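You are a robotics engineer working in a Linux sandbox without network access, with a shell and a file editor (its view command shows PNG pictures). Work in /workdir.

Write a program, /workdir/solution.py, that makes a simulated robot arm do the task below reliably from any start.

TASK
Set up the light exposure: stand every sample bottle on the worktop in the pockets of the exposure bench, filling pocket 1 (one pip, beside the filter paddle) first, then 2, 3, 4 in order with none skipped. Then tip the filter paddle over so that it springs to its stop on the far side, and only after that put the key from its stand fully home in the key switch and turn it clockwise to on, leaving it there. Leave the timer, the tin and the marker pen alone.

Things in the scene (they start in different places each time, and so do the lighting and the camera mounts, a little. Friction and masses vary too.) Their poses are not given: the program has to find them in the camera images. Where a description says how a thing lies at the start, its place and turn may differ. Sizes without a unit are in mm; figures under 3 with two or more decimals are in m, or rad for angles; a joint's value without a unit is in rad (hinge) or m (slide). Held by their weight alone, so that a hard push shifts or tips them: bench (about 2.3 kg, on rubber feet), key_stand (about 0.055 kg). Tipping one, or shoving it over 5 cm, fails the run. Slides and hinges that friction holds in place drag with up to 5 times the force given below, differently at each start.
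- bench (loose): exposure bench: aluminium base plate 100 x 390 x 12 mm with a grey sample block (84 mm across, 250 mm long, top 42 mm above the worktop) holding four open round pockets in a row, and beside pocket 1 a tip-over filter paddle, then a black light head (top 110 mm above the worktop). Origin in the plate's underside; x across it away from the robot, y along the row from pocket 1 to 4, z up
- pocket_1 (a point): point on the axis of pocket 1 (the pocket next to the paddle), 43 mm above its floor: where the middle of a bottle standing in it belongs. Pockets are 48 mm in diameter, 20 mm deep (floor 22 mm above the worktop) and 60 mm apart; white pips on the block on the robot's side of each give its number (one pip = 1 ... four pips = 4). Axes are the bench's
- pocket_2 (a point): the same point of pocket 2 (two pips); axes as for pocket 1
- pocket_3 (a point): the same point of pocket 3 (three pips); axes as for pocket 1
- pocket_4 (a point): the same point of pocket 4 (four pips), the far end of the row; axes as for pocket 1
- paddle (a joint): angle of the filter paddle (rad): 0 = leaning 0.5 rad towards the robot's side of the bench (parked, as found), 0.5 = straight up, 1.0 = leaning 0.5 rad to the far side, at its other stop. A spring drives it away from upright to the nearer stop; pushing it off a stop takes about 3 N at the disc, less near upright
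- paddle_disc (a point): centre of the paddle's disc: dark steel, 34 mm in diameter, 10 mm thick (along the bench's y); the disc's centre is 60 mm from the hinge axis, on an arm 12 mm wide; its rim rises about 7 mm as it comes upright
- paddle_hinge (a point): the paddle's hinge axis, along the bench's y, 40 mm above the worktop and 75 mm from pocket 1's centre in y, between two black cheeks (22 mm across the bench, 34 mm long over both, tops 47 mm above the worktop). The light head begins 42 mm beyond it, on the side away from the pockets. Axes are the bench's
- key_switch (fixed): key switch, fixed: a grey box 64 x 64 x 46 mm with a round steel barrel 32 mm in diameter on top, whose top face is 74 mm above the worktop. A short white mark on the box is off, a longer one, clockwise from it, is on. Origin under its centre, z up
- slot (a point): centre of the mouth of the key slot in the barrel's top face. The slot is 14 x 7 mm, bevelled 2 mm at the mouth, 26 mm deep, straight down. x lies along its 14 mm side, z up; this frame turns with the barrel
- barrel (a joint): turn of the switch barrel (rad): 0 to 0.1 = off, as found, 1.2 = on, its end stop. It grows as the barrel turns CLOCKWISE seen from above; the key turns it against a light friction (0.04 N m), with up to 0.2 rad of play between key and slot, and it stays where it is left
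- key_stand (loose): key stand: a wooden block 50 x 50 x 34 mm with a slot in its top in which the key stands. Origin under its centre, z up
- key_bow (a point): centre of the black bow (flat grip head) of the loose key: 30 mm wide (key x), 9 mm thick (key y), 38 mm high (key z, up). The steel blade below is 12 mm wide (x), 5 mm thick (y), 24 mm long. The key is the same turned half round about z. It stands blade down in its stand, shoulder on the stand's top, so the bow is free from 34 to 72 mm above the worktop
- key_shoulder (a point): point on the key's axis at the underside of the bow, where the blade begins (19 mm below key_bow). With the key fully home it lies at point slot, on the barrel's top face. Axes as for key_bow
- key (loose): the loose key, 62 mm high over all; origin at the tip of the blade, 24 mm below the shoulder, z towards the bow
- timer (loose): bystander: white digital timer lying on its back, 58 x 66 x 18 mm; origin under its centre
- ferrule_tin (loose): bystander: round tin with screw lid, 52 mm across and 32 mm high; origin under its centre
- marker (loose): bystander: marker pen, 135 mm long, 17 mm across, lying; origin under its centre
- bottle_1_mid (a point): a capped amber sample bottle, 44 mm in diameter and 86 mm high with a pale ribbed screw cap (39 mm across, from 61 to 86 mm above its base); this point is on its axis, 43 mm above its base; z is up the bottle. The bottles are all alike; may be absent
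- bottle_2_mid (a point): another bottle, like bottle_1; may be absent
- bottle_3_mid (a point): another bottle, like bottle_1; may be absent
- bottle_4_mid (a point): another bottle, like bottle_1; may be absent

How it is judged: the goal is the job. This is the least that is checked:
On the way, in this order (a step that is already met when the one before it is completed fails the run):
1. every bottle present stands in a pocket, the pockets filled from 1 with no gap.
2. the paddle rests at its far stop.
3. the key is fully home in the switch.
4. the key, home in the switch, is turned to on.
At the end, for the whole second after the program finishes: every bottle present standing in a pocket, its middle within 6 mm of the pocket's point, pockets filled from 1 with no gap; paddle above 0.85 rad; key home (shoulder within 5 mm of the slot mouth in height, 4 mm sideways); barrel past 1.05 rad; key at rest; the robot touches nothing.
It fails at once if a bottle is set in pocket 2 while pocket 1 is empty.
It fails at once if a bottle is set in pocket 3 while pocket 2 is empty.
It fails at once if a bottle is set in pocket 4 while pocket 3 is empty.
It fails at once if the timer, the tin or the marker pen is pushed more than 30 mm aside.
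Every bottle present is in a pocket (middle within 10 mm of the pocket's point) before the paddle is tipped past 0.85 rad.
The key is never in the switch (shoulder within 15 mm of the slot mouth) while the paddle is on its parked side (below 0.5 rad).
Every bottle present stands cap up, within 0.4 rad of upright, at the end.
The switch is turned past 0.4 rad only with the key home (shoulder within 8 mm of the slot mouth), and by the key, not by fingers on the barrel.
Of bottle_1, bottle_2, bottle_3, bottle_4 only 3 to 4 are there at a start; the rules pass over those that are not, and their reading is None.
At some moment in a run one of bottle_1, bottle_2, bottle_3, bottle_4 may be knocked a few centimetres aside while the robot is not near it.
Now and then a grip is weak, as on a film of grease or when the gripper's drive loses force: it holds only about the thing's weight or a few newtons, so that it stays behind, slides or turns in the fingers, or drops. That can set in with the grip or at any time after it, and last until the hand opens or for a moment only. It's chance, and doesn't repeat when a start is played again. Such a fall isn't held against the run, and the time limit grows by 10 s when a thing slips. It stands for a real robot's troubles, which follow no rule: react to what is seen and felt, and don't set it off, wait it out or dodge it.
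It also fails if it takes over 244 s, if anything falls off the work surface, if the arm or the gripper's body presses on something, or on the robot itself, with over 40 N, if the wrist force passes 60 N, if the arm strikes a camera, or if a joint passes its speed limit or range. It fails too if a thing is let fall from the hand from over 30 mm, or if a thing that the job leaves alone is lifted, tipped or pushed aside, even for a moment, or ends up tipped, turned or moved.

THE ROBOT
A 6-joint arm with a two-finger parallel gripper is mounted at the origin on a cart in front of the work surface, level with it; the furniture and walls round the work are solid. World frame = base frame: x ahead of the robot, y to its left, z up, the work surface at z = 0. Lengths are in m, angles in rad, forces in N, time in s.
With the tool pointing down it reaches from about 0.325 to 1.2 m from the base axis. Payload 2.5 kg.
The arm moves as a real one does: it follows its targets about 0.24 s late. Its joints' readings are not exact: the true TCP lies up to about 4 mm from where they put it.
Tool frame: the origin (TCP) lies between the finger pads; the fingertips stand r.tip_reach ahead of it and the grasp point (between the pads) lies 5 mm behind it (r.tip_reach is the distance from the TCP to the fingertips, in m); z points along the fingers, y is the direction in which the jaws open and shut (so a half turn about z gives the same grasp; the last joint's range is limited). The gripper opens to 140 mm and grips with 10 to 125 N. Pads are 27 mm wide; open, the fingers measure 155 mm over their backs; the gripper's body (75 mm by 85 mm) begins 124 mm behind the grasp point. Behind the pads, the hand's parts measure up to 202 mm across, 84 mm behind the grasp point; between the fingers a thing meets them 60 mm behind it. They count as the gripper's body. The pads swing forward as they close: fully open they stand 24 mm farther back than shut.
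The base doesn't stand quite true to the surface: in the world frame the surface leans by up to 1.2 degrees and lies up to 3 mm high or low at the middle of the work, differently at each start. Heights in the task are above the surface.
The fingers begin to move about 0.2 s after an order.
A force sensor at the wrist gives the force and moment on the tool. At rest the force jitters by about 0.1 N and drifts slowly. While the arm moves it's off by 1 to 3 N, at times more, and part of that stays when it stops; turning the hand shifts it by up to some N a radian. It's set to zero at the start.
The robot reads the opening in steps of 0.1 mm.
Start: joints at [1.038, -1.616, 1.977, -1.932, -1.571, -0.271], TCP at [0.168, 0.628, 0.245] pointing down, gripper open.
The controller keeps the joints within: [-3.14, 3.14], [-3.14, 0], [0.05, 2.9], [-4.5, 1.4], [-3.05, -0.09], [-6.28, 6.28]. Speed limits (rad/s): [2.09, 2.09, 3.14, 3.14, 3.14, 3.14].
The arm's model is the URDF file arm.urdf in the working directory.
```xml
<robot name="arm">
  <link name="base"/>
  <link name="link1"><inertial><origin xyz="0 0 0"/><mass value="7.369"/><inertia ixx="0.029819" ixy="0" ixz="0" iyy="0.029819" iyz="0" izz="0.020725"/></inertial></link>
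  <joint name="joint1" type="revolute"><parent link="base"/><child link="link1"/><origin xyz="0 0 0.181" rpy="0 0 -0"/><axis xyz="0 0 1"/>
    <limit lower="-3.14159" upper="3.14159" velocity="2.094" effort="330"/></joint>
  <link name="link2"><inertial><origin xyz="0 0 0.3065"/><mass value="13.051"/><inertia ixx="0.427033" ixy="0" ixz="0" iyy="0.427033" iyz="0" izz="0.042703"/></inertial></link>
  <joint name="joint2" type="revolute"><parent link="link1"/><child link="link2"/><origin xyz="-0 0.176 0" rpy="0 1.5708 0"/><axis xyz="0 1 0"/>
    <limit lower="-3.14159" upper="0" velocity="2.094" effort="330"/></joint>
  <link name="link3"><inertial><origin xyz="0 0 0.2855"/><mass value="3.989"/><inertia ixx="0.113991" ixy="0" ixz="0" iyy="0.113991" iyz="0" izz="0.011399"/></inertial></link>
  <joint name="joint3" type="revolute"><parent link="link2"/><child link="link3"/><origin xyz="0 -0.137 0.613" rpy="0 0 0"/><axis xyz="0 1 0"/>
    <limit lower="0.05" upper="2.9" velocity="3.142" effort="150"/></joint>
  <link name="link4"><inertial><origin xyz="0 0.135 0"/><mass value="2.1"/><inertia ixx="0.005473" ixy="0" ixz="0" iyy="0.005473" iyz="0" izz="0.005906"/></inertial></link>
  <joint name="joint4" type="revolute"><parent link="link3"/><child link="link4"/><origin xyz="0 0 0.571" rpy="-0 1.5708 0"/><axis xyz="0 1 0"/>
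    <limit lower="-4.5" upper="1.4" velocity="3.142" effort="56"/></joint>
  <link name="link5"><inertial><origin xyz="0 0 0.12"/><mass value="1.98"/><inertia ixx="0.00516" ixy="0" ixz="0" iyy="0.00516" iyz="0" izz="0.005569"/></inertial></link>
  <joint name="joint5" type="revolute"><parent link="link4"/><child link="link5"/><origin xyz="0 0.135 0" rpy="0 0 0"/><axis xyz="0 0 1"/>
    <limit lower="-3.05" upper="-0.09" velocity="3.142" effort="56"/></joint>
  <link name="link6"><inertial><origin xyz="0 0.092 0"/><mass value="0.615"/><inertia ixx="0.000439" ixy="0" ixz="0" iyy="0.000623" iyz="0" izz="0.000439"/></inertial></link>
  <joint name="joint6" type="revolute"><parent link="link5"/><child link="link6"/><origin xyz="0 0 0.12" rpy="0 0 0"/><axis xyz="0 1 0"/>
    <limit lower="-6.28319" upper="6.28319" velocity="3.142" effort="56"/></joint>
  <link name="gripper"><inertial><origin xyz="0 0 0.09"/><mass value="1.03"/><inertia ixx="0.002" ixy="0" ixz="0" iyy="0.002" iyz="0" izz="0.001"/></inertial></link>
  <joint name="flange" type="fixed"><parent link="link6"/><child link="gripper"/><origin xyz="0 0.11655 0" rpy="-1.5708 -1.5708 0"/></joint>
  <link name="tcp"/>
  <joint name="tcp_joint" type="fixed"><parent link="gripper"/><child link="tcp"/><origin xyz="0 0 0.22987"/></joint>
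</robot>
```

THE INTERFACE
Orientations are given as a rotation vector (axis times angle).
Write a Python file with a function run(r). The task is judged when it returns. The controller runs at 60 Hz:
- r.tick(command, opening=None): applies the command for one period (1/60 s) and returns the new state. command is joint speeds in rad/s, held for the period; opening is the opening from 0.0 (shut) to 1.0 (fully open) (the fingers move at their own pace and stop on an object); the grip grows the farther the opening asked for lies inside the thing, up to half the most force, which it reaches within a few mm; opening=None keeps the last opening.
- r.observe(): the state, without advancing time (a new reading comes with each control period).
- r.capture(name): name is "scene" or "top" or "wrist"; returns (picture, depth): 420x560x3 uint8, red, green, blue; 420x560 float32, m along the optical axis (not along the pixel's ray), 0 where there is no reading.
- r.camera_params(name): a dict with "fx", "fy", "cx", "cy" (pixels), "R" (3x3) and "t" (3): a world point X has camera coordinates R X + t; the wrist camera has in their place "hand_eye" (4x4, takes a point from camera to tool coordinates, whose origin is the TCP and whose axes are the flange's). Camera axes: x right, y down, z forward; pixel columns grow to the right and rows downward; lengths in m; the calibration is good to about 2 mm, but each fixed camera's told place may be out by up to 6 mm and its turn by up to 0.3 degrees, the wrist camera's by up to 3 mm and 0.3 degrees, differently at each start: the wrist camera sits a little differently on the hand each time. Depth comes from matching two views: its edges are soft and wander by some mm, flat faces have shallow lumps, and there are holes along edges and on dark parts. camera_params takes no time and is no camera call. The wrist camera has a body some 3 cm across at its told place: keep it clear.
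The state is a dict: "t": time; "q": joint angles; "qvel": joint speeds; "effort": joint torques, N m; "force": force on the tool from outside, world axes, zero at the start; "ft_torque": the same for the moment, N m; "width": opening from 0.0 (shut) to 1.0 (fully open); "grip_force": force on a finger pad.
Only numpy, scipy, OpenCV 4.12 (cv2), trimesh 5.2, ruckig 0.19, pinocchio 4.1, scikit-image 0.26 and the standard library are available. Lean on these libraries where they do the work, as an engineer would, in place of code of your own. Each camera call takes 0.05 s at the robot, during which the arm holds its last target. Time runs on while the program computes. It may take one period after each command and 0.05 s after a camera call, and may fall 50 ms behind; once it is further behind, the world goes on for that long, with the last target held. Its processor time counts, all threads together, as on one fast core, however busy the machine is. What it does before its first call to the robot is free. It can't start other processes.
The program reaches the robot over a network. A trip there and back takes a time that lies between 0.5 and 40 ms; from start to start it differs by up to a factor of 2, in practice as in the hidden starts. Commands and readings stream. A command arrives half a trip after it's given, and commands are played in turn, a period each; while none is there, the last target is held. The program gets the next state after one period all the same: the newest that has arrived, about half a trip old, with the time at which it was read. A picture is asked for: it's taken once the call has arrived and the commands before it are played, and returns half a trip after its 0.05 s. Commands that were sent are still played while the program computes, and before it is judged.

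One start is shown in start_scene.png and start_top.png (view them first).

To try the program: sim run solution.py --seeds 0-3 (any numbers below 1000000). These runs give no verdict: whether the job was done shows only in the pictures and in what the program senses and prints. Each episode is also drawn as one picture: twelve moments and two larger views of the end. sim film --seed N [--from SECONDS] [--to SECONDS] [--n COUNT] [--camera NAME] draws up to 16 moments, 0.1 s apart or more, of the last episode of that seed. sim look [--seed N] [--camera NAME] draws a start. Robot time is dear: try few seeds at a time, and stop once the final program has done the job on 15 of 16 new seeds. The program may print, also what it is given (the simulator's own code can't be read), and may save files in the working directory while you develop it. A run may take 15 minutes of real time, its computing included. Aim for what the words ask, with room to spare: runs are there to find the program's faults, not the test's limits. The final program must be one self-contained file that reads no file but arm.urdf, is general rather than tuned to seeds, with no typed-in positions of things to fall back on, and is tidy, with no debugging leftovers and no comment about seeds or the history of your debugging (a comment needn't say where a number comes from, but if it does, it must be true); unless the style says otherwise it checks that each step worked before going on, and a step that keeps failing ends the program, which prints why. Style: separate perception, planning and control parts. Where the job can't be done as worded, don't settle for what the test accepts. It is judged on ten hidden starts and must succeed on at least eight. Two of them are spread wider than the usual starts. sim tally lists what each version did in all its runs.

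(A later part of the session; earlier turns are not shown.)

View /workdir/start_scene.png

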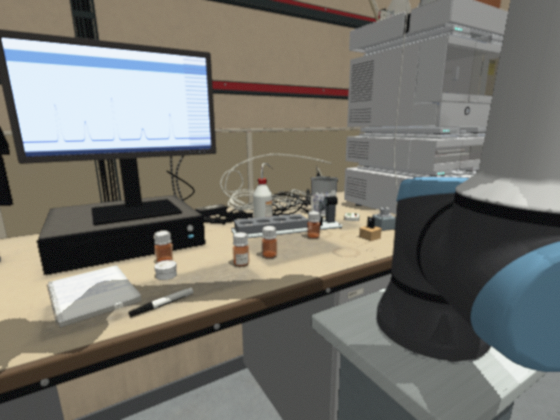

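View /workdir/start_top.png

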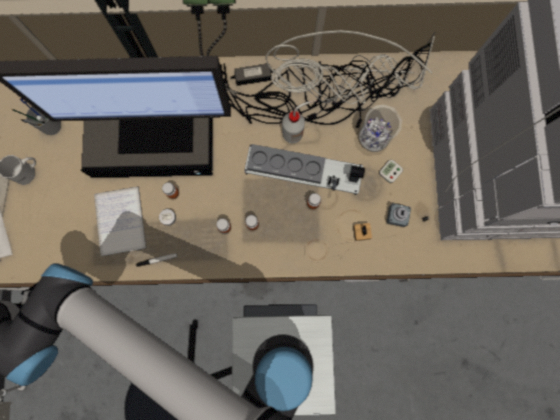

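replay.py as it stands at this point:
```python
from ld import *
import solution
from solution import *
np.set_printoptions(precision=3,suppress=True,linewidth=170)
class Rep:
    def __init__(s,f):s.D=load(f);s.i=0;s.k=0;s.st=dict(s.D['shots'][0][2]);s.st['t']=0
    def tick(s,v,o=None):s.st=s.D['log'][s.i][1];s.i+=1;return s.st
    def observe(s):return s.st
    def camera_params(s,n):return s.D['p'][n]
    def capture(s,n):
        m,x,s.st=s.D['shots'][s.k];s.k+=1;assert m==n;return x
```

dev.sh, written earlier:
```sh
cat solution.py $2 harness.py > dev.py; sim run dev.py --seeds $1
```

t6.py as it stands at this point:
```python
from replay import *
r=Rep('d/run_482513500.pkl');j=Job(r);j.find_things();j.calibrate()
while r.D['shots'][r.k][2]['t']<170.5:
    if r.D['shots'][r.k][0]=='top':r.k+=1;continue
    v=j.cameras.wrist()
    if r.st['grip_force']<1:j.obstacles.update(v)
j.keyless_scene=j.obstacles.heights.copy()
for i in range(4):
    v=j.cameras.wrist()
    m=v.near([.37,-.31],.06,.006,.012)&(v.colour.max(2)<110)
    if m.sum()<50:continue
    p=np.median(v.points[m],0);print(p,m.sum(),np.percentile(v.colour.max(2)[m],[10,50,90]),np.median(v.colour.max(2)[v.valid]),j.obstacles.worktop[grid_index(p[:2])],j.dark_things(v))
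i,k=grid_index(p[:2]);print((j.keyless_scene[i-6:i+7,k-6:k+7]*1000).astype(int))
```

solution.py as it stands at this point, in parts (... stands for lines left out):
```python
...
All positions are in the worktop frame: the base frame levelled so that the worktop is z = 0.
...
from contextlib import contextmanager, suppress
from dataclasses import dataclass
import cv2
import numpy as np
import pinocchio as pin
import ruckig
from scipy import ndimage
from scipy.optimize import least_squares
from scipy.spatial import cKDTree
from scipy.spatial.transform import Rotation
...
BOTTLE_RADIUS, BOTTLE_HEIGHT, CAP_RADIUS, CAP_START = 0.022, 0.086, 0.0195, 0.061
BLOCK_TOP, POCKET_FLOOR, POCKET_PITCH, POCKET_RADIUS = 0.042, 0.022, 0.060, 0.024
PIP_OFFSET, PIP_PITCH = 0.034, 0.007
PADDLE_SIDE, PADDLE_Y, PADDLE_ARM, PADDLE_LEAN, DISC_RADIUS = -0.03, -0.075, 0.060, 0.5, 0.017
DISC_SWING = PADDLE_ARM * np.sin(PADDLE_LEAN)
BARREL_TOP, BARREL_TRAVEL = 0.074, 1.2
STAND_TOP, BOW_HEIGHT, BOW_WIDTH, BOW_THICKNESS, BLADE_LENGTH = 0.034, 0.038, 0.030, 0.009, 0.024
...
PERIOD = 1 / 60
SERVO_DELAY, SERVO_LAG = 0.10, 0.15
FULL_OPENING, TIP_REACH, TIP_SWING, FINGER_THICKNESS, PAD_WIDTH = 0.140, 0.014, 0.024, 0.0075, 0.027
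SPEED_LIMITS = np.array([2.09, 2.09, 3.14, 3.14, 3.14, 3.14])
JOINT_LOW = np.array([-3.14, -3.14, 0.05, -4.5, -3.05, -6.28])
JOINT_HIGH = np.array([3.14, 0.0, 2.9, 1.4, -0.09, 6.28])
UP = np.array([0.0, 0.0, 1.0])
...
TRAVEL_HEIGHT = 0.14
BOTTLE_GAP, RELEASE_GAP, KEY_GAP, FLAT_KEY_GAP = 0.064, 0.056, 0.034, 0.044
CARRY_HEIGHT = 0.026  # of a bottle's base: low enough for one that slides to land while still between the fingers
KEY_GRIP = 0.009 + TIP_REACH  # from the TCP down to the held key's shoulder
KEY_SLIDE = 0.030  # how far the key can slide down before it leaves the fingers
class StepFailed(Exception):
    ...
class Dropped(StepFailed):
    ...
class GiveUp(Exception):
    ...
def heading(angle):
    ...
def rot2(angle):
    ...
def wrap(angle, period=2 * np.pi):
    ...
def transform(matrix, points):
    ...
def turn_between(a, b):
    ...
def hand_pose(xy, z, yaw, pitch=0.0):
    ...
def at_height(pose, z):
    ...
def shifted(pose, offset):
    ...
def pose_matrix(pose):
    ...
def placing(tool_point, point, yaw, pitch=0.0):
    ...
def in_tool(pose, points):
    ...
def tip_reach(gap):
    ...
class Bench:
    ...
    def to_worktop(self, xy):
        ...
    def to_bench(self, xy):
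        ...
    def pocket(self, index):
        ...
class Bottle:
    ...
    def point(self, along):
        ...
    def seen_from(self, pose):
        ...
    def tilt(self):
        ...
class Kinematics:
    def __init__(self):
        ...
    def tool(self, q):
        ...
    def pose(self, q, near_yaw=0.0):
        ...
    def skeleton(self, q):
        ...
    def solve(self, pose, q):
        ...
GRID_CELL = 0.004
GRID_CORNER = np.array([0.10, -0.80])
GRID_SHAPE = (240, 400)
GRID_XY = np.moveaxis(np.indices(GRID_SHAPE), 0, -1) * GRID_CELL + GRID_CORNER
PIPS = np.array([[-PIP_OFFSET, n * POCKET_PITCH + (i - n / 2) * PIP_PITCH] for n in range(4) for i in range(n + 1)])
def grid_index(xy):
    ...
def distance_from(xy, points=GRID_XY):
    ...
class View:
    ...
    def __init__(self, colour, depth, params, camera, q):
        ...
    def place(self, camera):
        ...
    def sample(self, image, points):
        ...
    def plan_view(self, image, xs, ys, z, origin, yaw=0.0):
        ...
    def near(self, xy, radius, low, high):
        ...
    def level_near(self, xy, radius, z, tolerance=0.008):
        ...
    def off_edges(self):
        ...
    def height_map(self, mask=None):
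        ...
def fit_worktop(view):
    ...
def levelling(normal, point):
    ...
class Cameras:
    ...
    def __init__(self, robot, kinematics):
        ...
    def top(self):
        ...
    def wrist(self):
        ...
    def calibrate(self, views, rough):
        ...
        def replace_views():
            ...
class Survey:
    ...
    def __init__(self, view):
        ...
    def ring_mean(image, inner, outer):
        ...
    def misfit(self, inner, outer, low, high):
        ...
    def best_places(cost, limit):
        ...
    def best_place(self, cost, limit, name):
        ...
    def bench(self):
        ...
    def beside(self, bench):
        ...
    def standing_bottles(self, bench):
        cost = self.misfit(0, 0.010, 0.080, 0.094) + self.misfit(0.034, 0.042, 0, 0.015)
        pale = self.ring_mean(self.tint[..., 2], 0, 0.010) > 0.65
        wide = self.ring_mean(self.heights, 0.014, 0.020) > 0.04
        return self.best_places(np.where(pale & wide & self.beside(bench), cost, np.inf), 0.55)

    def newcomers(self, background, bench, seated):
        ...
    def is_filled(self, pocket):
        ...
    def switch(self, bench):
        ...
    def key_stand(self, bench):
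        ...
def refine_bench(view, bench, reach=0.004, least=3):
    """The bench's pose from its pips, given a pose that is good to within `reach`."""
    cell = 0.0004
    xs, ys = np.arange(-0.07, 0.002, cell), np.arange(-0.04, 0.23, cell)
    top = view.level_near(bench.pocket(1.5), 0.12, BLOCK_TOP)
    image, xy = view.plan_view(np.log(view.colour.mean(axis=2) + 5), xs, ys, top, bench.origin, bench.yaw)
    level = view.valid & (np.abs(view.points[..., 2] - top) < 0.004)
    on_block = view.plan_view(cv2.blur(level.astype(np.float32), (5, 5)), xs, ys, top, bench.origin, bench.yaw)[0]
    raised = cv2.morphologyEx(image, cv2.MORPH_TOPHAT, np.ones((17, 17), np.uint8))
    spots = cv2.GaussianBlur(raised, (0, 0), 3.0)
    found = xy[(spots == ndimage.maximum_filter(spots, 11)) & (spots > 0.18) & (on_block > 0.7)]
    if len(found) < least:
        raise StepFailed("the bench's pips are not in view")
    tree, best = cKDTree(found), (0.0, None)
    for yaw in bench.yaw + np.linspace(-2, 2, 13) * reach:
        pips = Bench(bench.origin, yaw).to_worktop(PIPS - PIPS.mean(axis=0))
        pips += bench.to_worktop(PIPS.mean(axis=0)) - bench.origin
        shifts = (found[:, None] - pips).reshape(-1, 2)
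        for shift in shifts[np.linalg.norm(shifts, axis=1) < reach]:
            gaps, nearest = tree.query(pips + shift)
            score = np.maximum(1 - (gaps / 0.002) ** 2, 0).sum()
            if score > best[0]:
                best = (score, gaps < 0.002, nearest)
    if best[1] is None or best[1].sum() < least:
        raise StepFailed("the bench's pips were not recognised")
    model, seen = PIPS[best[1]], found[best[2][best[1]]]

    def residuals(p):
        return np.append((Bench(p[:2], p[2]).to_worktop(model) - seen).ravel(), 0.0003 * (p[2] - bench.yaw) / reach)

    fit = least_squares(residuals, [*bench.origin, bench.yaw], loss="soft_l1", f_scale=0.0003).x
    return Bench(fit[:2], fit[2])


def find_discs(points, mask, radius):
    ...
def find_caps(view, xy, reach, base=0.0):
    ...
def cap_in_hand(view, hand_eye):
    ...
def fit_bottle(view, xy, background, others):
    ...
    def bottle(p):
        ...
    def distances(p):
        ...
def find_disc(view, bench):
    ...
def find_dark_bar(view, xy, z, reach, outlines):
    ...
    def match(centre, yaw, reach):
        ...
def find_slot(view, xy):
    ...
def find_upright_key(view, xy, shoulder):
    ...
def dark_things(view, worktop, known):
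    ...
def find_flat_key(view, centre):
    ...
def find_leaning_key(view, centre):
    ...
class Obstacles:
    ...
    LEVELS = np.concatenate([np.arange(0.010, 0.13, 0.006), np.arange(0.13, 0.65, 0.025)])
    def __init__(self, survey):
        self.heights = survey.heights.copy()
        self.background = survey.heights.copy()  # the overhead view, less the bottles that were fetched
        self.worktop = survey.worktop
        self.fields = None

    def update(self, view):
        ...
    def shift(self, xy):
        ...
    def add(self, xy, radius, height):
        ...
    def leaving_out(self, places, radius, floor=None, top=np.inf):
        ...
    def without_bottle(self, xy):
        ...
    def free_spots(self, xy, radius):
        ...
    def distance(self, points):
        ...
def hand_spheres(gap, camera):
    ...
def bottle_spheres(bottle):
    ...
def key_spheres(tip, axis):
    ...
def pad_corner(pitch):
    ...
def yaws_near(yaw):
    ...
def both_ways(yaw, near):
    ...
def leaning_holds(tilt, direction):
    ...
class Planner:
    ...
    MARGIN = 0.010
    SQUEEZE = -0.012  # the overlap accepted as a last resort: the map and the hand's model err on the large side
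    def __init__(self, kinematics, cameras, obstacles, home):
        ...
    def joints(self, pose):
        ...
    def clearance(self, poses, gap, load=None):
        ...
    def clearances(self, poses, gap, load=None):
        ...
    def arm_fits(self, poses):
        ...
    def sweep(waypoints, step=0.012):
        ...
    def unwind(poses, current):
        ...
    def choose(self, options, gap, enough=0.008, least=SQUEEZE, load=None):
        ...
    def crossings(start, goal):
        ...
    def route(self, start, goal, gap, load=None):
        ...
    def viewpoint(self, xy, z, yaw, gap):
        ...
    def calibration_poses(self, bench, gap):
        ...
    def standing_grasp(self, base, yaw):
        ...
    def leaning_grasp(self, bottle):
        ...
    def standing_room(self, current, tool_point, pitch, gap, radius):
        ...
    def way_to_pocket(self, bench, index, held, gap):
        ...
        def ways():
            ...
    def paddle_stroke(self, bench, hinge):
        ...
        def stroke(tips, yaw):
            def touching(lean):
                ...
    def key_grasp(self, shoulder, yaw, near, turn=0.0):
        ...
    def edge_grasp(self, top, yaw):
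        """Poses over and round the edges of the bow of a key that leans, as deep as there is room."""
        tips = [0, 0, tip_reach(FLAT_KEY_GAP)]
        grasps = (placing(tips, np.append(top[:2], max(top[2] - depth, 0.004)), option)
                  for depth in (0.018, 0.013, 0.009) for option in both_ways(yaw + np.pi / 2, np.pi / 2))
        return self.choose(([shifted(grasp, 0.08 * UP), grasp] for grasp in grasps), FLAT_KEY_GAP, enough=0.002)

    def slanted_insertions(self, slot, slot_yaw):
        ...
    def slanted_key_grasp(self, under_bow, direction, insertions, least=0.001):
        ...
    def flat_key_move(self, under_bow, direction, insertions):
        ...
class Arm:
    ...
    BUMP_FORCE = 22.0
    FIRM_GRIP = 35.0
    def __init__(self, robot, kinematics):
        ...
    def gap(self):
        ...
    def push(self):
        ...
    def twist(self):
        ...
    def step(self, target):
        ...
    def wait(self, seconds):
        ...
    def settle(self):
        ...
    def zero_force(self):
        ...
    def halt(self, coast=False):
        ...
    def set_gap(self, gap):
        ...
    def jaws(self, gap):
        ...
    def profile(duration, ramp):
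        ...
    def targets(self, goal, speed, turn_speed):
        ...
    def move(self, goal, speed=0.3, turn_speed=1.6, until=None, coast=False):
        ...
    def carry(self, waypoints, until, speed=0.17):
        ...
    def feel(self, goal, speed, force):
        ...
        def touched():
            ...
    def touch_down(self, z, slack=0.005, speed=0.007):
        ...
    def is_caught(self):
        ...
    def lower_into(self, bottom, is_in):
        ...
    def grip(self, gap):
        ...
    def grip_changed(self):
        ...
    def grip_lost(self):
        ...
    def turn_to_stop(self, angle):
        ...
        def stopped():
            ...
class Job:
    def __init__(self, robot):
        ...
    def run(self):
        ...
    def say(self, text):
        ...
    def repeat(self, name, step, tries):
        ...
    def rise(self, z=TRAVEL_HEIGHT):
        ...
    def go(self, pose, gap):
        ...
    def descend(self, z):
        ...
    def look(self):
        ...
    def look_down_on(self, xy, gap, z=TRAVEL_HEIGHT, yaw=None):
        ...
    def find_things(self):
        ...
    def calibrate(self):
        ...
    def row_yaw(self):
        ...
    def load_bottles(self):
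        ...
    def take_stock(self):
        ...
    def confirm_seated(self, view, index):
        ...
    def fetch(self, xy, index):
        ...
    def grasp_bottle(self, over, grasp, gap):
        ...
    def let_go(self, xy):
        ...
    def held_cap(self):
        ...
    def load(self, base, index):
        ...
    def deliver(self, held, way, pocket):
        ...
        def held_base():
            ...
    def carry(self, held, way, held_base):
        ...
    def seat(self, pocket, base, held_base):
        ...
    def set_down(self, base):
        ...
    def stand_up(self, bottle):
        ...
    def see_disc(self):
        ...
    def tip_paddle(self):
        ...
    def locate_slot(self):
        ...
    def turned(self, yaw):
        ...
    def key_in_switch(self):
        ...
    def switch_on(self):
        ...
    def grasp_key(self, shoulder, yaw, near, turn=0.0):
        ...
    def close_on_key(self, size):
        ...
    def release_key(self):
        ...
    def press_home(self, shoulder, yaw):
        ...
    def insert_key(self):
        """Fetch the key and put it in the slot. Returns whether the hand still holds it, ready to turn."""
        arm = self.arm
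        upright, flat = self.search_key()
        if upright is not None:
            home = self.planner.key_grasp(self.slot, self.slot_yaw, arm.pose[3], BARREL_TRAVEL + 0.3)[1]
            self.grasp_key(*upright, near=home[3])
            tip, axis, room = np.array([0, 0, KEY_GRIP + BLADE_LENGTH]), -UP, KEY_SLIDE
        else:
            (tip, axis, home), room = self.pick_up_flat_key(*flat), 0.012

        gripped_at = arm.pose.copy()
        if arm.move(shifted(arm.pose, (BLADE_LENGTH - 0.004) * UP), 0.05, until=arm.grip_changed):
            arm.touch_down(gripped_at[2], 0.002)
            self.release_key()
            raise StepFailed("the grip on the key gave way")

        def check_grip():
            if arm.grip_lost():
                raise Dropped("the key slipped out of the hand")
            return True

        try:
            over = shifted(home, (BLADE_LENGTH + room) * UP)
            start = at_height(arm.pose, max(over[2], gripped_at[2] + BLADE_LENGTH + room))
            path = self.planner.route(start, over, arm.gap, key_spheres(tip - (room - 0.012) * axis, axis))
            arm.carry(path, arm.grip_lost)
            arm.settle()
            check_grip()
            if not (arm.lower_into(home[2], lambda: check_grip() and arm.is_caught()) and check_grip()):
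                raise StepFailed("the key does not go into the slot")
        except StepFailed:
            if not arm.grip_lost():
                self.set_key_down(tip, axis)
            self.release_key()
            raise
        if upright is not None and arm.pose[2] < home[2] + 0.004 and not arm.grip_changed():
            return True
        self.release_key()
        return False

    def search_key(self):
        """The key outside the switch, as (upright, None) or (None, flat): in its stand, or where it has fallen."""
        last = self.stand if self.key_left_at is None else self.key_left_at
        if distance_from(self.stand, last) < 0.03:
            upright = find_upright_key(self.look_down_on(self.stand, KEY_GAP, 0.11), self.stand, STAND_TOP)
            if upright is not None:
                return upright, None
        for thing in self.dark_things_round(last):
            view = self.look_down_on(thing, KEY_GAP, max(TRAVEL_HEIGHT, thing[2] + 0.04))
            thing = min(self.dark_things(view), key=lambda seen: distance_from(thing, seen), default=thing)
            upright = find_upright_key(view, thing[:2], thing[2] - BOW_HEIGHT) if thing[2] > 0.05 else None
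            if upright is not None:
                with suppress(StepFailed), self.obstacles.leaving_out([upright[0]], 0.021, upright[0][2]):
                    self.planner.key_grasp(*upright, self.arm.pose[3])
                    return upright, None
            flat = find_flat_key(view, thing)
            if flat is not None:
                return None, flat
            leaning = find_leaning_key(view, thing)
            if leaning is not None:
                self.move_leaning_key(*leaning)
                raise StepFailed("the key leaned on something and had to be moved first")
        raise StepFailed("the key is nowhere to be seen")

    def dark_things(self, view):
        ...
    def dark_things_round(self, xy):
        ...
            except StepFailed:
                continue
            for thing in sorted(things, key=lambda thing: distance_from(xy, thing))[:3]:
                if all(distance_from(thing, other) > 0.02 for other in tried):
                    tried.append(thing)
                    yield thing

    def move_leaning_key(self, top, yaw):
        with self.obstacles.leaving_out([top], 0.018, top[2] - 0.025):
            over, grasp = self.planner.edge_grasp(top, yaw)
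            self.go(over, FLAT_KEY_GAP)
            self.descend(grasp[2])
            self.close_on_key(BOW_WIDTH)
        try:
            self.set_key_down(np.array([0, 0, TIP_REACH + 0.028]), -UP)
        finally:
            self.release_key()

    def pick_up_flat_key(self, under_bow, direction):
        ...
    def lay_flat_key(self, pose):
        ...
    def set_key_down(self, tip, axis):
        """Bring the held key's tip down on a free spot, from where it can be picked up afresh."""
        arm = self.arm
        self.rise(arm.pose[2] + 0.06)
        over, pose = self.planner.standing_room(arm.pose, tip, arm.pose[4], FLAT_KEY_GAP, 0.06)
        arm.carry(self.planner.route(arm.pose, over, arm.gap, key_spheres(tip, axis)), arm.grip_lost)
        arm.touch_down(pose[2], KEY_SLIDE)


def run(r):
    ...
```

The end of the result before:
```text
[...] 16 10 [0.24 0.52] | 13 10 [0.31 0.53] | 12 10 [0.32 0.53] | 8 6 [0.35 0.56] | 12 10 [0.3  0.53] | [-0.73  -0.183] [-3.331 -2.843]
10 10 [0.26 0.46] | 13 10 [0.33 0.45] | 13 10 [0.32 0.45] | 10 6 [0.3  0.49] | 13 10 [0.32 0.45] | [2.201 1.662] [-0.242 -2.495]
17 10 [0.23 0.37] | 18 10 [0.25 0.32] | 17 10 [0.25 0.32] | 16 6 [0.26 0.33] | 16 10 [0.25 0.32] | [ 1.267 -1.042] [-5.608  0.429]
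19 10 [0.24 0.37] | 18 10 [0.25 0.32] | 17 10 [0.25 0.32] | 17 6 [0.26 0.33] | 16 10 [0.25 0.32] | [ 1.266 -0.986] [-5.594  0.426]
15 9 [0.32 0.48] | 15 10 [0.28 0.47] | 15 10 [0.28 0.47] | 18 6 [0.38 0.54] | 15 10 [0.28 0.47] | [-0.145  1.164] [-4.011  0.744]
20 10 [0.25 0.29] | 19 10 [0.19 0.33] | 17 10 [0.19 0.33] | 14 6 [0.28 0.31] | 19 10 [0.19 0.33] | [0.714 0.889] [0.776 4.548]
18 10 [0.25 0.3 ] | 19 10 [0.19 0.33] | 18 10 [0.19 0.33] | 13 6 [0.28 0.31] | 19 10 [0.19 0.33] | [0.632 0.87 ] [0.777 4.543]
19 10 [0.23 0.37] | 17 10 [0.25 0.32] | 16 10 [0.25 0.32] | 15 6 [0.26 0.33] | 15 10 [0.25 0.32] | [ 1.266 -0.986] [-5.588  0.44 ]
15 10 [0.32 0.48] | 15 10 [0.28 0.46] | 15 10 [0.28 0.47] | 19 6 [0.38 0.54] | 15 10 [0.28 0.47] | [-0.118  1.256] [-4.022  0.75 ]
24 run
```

```bash
cd /workdir; sed -i 's/(spots > 0.18)/(spots > 0.08)/' solution.py; cat > t8.py <<'E'
exec(open('t_top.py').read().split('out=[]')[0])
import traceback
np.set_printoptions(precision=3,suppress=True,linewidth=170)
out=[];A=[]
for f in sorted(glob.glob('d/top_*')):
    r=R(pickle.load(open(f,'rb')));j=Job(r);j.find_things();P=j.planner;b=j.bench;O=j.obstacles;msg=[]
    s=Survey(j.cameras.top())
    im=cv2.resize(np.clip(s.tint[...,::-1]*150,0,255).astype('u1'),None,fx=1.5,fy=1.5)
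    def Q(p):return tuple(((p-GRID_CORNER)/GRID_CELL*1.5+.5)[::-1].astype(int).tolist())
    for i in range(4):cv2.circle(im,Q(b.pocket(i)),9,(0,255,255))
    for L,col in((j.loose,(0,255,0)),([j.switch],(255,0,0)),([j.stand],(0,0,255))):
        for p in L:cv2.circle(im,Q(p),13,col,2)
    out.append(im[45:290,90:510][::-1,::-1])
    A.append([*b.origin,b.yaw,*j.switch,*j.stand])
    def T(n,fn,gap):
        try:
            w=fn();c=P.clearance(w,gap)
            if c<.003:msg.append('%s %.3f'%(n,c))
        except StepFailed as e:msg.append(n+' FAIL')
    T('cal',lambda:P.calibration_poses(b,.07),.07)
    for i,xy in enumerate(j.loose[:4]):
        T('view',lambda:[P.viewpoint(xy,.14,1.57,.064)],.064)
        with O.leaving_out([xy],.036,0.0):
            T('grasp',lambda:P.standing_grasp(np.append(xy,0),1.57),.064)
    held=Bottle(np.array([0,0,.044]),-UP)
    for i in range(4):T('way%d'%i,lambda:[at_height(P.way_to_pocket(b,i,held,.044)[-1],.066)],.056)
    T('paddle',lambda:P.paddle_stroke(b,np.array([-.029,-.075]))[:2],0)
    for d in(0,-.03):
      for y in(0,1.57):
        T('slot%.2f'%d,lambda:P.key_grasp(np.append(j.switch+[0,d],.074),y,0,1.5),.034)
        with O.leaving_out([j.stand],.021,.034):T('key',lambda:P.key_grasp(np.append(j.stand,.034),y,0),.034)
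    print(len(j.loose),msg)
A=np.array(A);print(A.min(0),A.max(0))
out=out[12:];cv2.imwrite('m.png',np.vstack([np.hstack(out[i*4:i*4+4]) for i in range(6)]))
E
python t8.py
```

View /workdir/m.png

```text
4 ['key FAIL', 'key FAIL']
3 []
4 []
3 []
3 ['slot-0.03 FAIL', 'slot-0.03 FAIL']
4 ['grasp -0.002']
4 []
4 []
3 []
4 []
4 []
4 []
5 []
3 []
3 []
3 []
4 []
3 []
4 ['key FAIL', 'key -0.003', 'key FAIL', 'key -0.003']
3 []
3 []
3 []
3 []
5 []
4 []
3 []
3 ['slot-0.03 FAIL', 'slot-0.03 FAIL']
3 []
3 []
3 []
3 []
3 []
3 []
3 []
3 []
3 []
[ 0.52  -0.152 -0.393  0.33  -0.435  0.34  -0.453] [ 0.648  0.088  0.367  0.576 -0.052  0.562 -0.081]
```

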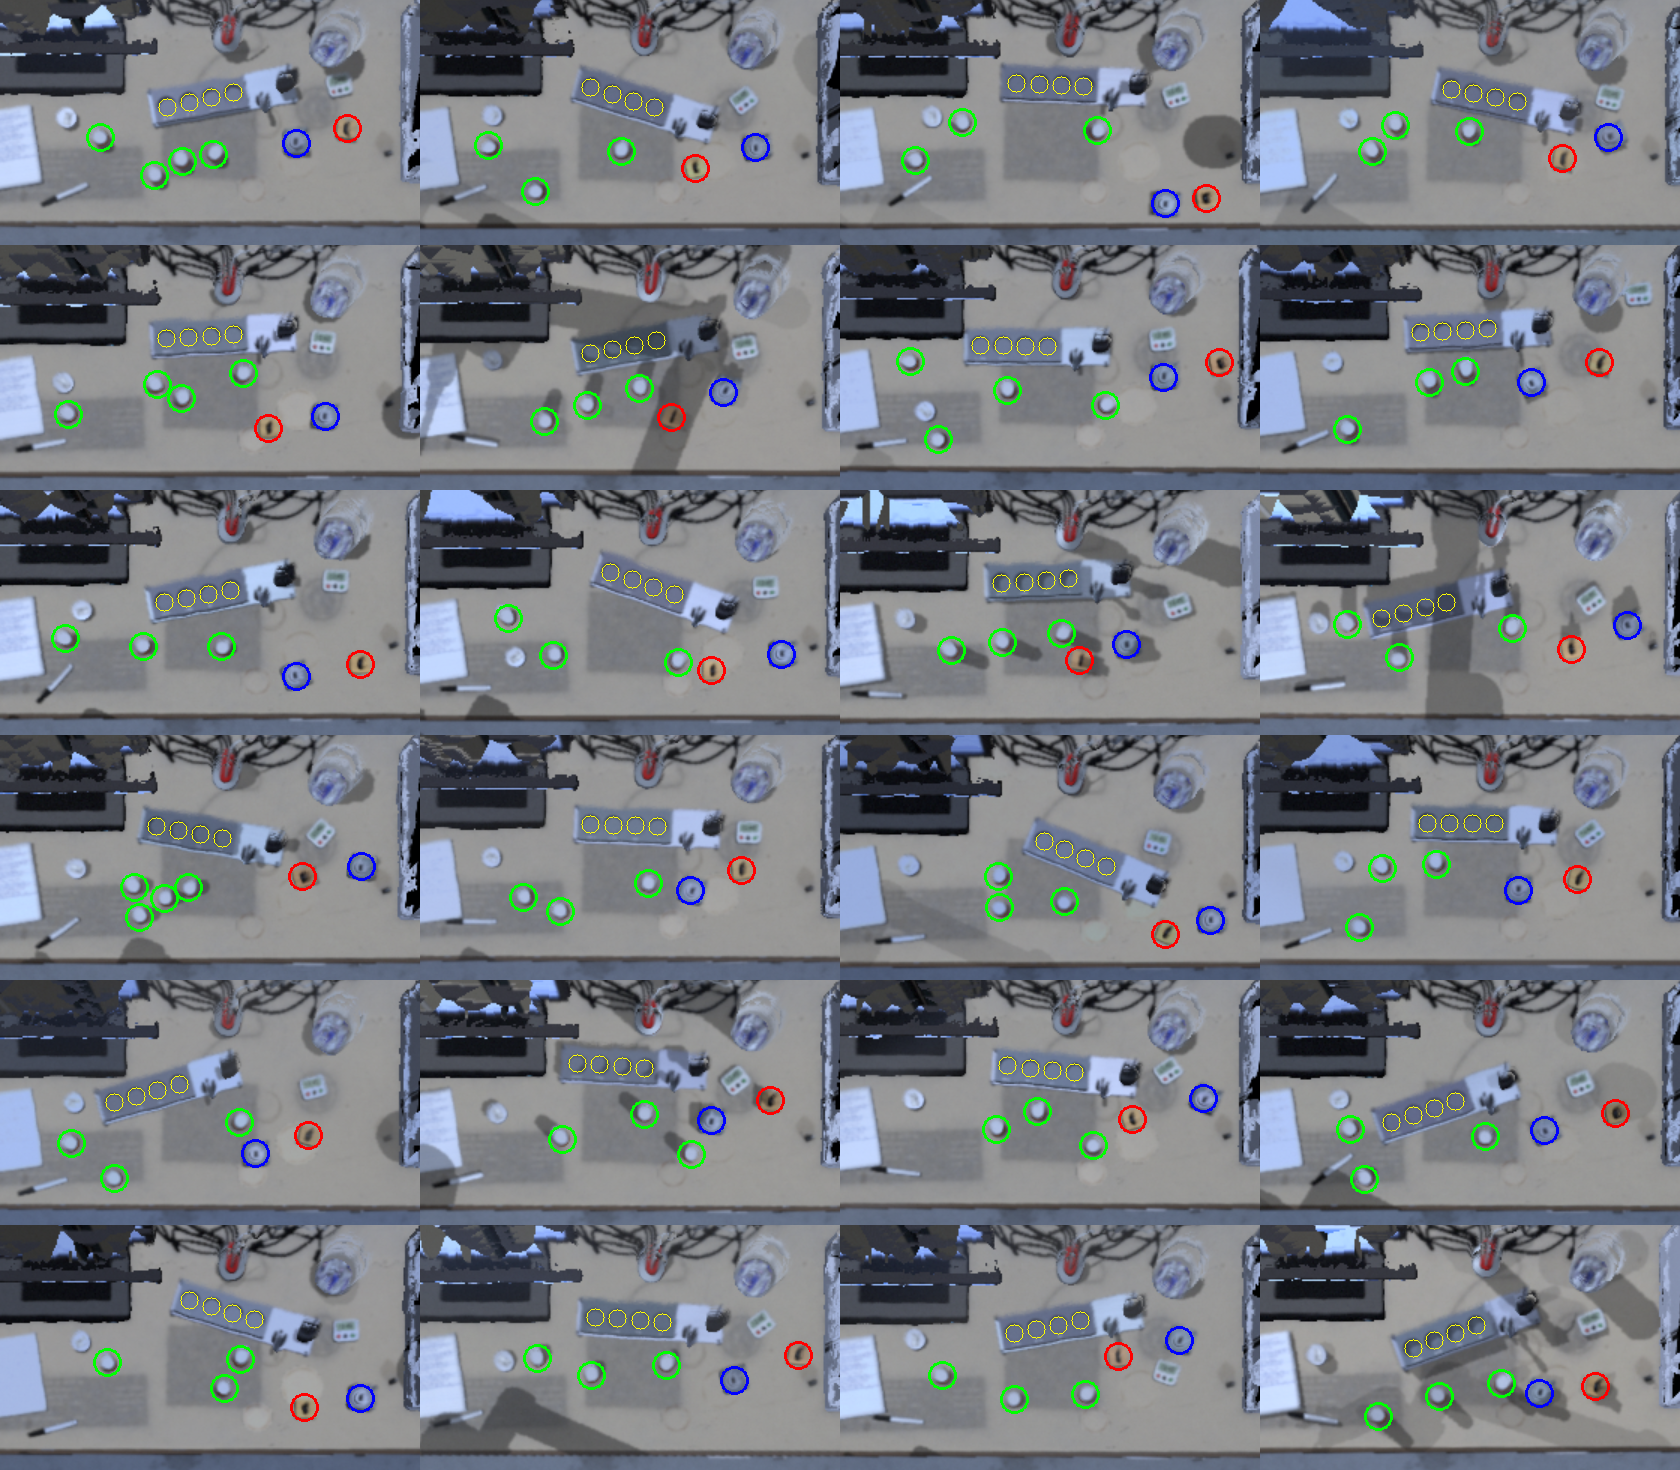

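```bash
cd /workdir; cat > t9.py <<'E'
from replay import *
import glob,pickle
for f in ['d/run_9903206490.pkl','d/run_9902714345.pkl','d/run_8824445823.pkl','d/run_482513500.pkl']:
    r=Rep(f);j=Job(r);j.find_things();j.calibrate();H=j.obstacles.heights.copy();pts=[]
    while r.k<len(r.D['shots']):
        if r.D['shots'][r.k][0]=='top':r.k+=1;continue
        v=j.cameras.wrist();p=v.points[v.off_edges()];pts.append(p[(p[:,1]<-.49)&(p[:,2]>.05)&(p[:,0]>.42)&(p[:,0]<.6)])
    p=np.vstack(pts)
    print('wrist',[(z,np.percentile(p[abs(p[:,2]-z)<.02,1],[50,98]).round(3).tolist()) for z in(.08,.12,.16,.2,.24) if (abs(p[:,2]-z)<.02).sum()>50])
    m=(GRID_XY[...,0]>.42)&(GRID_XY[...,0]<.6)&(GRID_XY[...,1]<-.48)
    print('  map',[(z,GRID_XY[m&(H>z)][:,1].max().round(3)) for z in(.08,.16,.24,.35,.45,.55)])
exec(open('t_top.py').read().split('out=[]')[0])
for i,f in enumerate(sorted(glob.glob('d/top_*'))):
    r=R(pickle.load(open(f,'rb')));j=Job(r);j.find_things();s=Survey(j.cameras.top())
    for p in j.loose:
        if p[0]>.6 or p[1]>.45 or p[0]<.32:print(i,p,s.tint[grid_index(p)],s.heights[grid_index(p)])
    if i in(0,18):
        O=j.obstacles
        with O.leaving_out([j.stand],.021,.034):
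            g=hand_pose(j.stand,.057,0);sp=hand_spheres(.034,j.cameras.hand_eye[:3,3]);d=O.distance(transform(pose_matrix(g),sp[:,:3]))-sp[:,3]
            print(j.stand,j.planner.arm_fits([g]),[(sp[k],round(d[k],4)) for k in np.argsort(d)[:4]])
E
python t9.py
```

```text
wrist [(0.08, [-0.52, -0.518]), (0.12, [-0.519, -0.518]), (0.16, [-0.52, -0.518])]
  map [(0.08, np.float64(-0.512)), (0.16, np.float64(-0.512)), (0.24, np.float64(-0.512)), (0.35, np.float64(-0.512)), (0.45, np.float64(-0.512)), (0.55, np.float64(-0.516))]
wrist [(0.08, [-0.521, -0.519]), (0.12, [-0.521, -0.519]), (0.16, [-0.521, -0.519])]
  map [(0.08, np.float64(-0.508)), (0.16, np.float64(-0.512)), (0.24, np.float64(-0.512)), (0.35, np.float64(-0.512)), (0.45, np.float64(-0.512)), (0.55, np.float64(-0.512))]
wrist [(0.08, [-0.52, -0.518]), (0.12, [-0.52, -0.518]), (0.16, [-0.523, -0.518]), (0.2, [-0.52, -0.511]), (0.24, [-0.52, -0.518])]
  map [(0.08, np.float64(-0.512)), (0.16, np.float64(-0.512)), (0.24, np.float64(-0.512)), (0.35, np.float64(-0.512)), (0.45, np.float64(-0.512)), (0.55, np.float64(-0.512))]
wrist [(0.08, [-0.52, -0.518]), (0.12, [-0.519, -0.518]), (0.16, [-0.52, -0.518]), (0.2, [-0.519, -0.518]), (0.24, [-0.519, -0.518])]
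  map [(0.08, np.float64(-0.512)), (0.16, np.float64(-0.512)), (0.24, np.float64(-0.512)), (0.35, np.float64(-0.512)), (0.45, np.float64(-0.516)), (0.55, np.float64(-0.516))]
[ 0.524 -0.427] True [(array([-0.009, -0.021,  0.009,  0.005]), np.float64(0.0094)), (array([ 0.   , -0.021,  0.009,  0.005]), np.float64(0.0094)), (array([ 0.009, -0.021,  0.009,  0.005]), np.float64(0.0094)), (array([0.   , 0.021, 0.009, 0.005]), np.float64(0.0094))]
5 [ 0.76  -0.292] [0.554 0.62  0.792] 0.08675192
12 [0.643 0.638] [0.78  0.782 0.786] 0.08180002
[ 0.558 -0.453] True [(array([-0.007,  0.052, -0.145,  0.013]), np.float64(-0.013)), (array([-0.007,  0.047, -0.12 ,  0.013]), np.float64(-0.009)), (array([ 0.007,  0.052, -0.145,  0.013]), np.float64(-0.009)), (array([ 0.007,  0.047, -0.12 ,  0.013]), np.float64(-0.0074))]
23 [0.296 0.736] [1.034 1.021 1.012] 0.097699
23 [0.788 0.764] [0.735 0.771 0.765] 0.084351085
```

```bash
cd /workdir; python - <<'E'
exec(open('ed.py').read())
rep('''        self.heights = survey.heights.copy()
        self.background''','''        # The overhead view shows tall, bulky things about two cells too wide.
        bulky = ndimage.binary_opening(survey.heights > 0.2, np.ones((9, 9)))
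        self.heights = np.where(bulky & ~ndimage.binary_erosion(bulky, np.ones((5, 5))), 0.0, survey.heights)
        self.background''')
rep('''        pale = self.ring_mean(self.tint[..., 2], 0, 0.010) > 0.65
''','''        around = np.clip(1.15 * self.ring_mean(self.tint[..., 2], 0.034, 0.042), 0.65, 1.15)
        pale = self.ring_mean(self.tint[..., 2], 0, 0.010) > around
''')
rep('''            if upright is not None:
                return upright, None
        for thing''','''            if upright is not None:
                return self.with_room(*upright), None
        for thing''')
rep('''                with suppress(StepFailed), self.obstacles.leaving_out([upright[0]], 0.021, upright[0][2]):
                    self.planner.key_grasp(*upright, self.arm.pose[3])
                    return upright, None
''','''                return self.with_room(*upright), None
''')
rep("self.move_leaning_key(*leaning)","self.move_key_by_edges(*leaning)")
rep("    def move_leaning_key(self, top, yaw):\n",'''    def with_room(self, shoulder, yaw):
        """An upright key as it is, if the hand has room to grip its flats; else it is moved and the step fails."""
        with suppress(StepFailed), self.obstacles.leaving_out([shoulder], 0.021, shoulder[2]):
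            self.planner.key_grasp(shoulder, yaw, self.arm.pose[3])
            return shoulder, yaw
        self.move_key_by_edges(shoulder + BOW_HEIGHT * UP, yaw)
        raise StepFailed("the key stood too close to something and had to be moved first")

    def move_key_by_edges(self, top, yaw):
        """Take the key by the edges of its bow and set it down in the open."""
''')
rep('''        try:
            self.set_key_down(np.array([0, 0, TIP_REACH + 0.028]), -UP)''','''        try:
            self.arm.move(shifted(self.arm.pose, BLADE_LENGTH * UP), 0.05)
            self.set_key_down(np.array([0, 0, TIP_REACH + 0.028]), -UP)''')
rep("        self.rise(arm.pose[2] + 0.06)\n","        self.rise(arm.pose[2] + 0.04)\n")
rep('''        over, pose = self.planner.standing_room(arm.pose, tip, arm.pose[4], FLAT_KEY_GAP, 0.06)
''','''        over, pose = self.planner.standing_room(arm.pose, tip, arm.pose[4], FLAT_KEY_GAP, 0.08)
''')
rep('"""Poses over and round the edges of the bow of a key that leans, as deep as there is room."""','"""Poses over and round the edges of the key\'s bow, as deep as there is room."""')
save()
E
python t8.py | tr '\n' ' '; cat > x_edge.py <<'E'

Job.load_bottles=lambda s:None
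Job.tip_paddle=lambda s:None
_kg=Planner.key_grasp;_n=[0]
def kg(s,*a):
    _n[0]+=1
    if _n[0]==1:raise StepFailed('forced')
    return _kg(s,*a)
Planner.key_grasp=kg
E
sh dev.sh 3 x_edge.py;  sh dev.sh 106 x_edge.py
```

```text
4 ['key FAIL', 'key FAIL'] 3 [] 4 [] 3 [] 3 ['slot-0.03 FAIL', 'slot-0.03 FAIL'] 3 [] 4 [] 4 [] 3 [] 4 [] 4 [] 4 [] 4 [] 3 [] 3 [] 3 [] 4 [] 3 [] 4 ['key FAIL', 'key -0.003', 'key FAIL', 'key -0.003'] 3 [] 3 [] 3 [] 3 [] 3 [] 4 [] 3 [] 3 [] 3 [] 3 [] 3 [] 3 [] 3 [] 3 [] 3 [] 3 [] 3 [] [ 0.52  -0.152 -0.393  0.33  -0.435  0.34  -0.453] [ 0.648  0.088  0.367  0.576 -0.052  0.562 -0.081] seed 3: ran (52.0 s, 3.13 s of it while the program computed)
  peaks (forces smoothed over 0.04 s; joint_speed as a share of its limit): {'wrist_N': 9.9, 'joint_speed': 0.54}
  printed:
      0.0 s  finding the things
      0.0 s  calibrating the wrist camera
      8.3 s  loading the bottles
      8.3 s  tipping the paddle
      8.3 s  finding the slot
     10.7 s  switching on
     25.6 s    setback: the key stood too close to something and had to be moved first
     43.9 s    the key is home
     50.1 s    the key is turned by 1.36 rad
     50.1 s  done
    d/run_1878396502.pkl
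seed 3 drawn, picture: /workdir/pics/film_74_3.png
1 run
seed 106: stopped at 20.03 s: the force at the wrist passed 60 N (20.03 s, 1.69 s of it while the program computed)
  peaks (forces smoothed over 0.04 s; joint_speed as a share of its limit): {'wrist_N': 60.16, 'joint_speed': 0.51}
  printed:
      0.0 s  finding the things
      0.0 s  calibrating the wrist camera
      8.6 s  loading the bottles
      8.6 s  tipping the paddle
      8.6 s  finding the slot
     10.7 s  switching on
seed 106 drawn, picture: /workdir/pics/film_75_106.png
1 run
```

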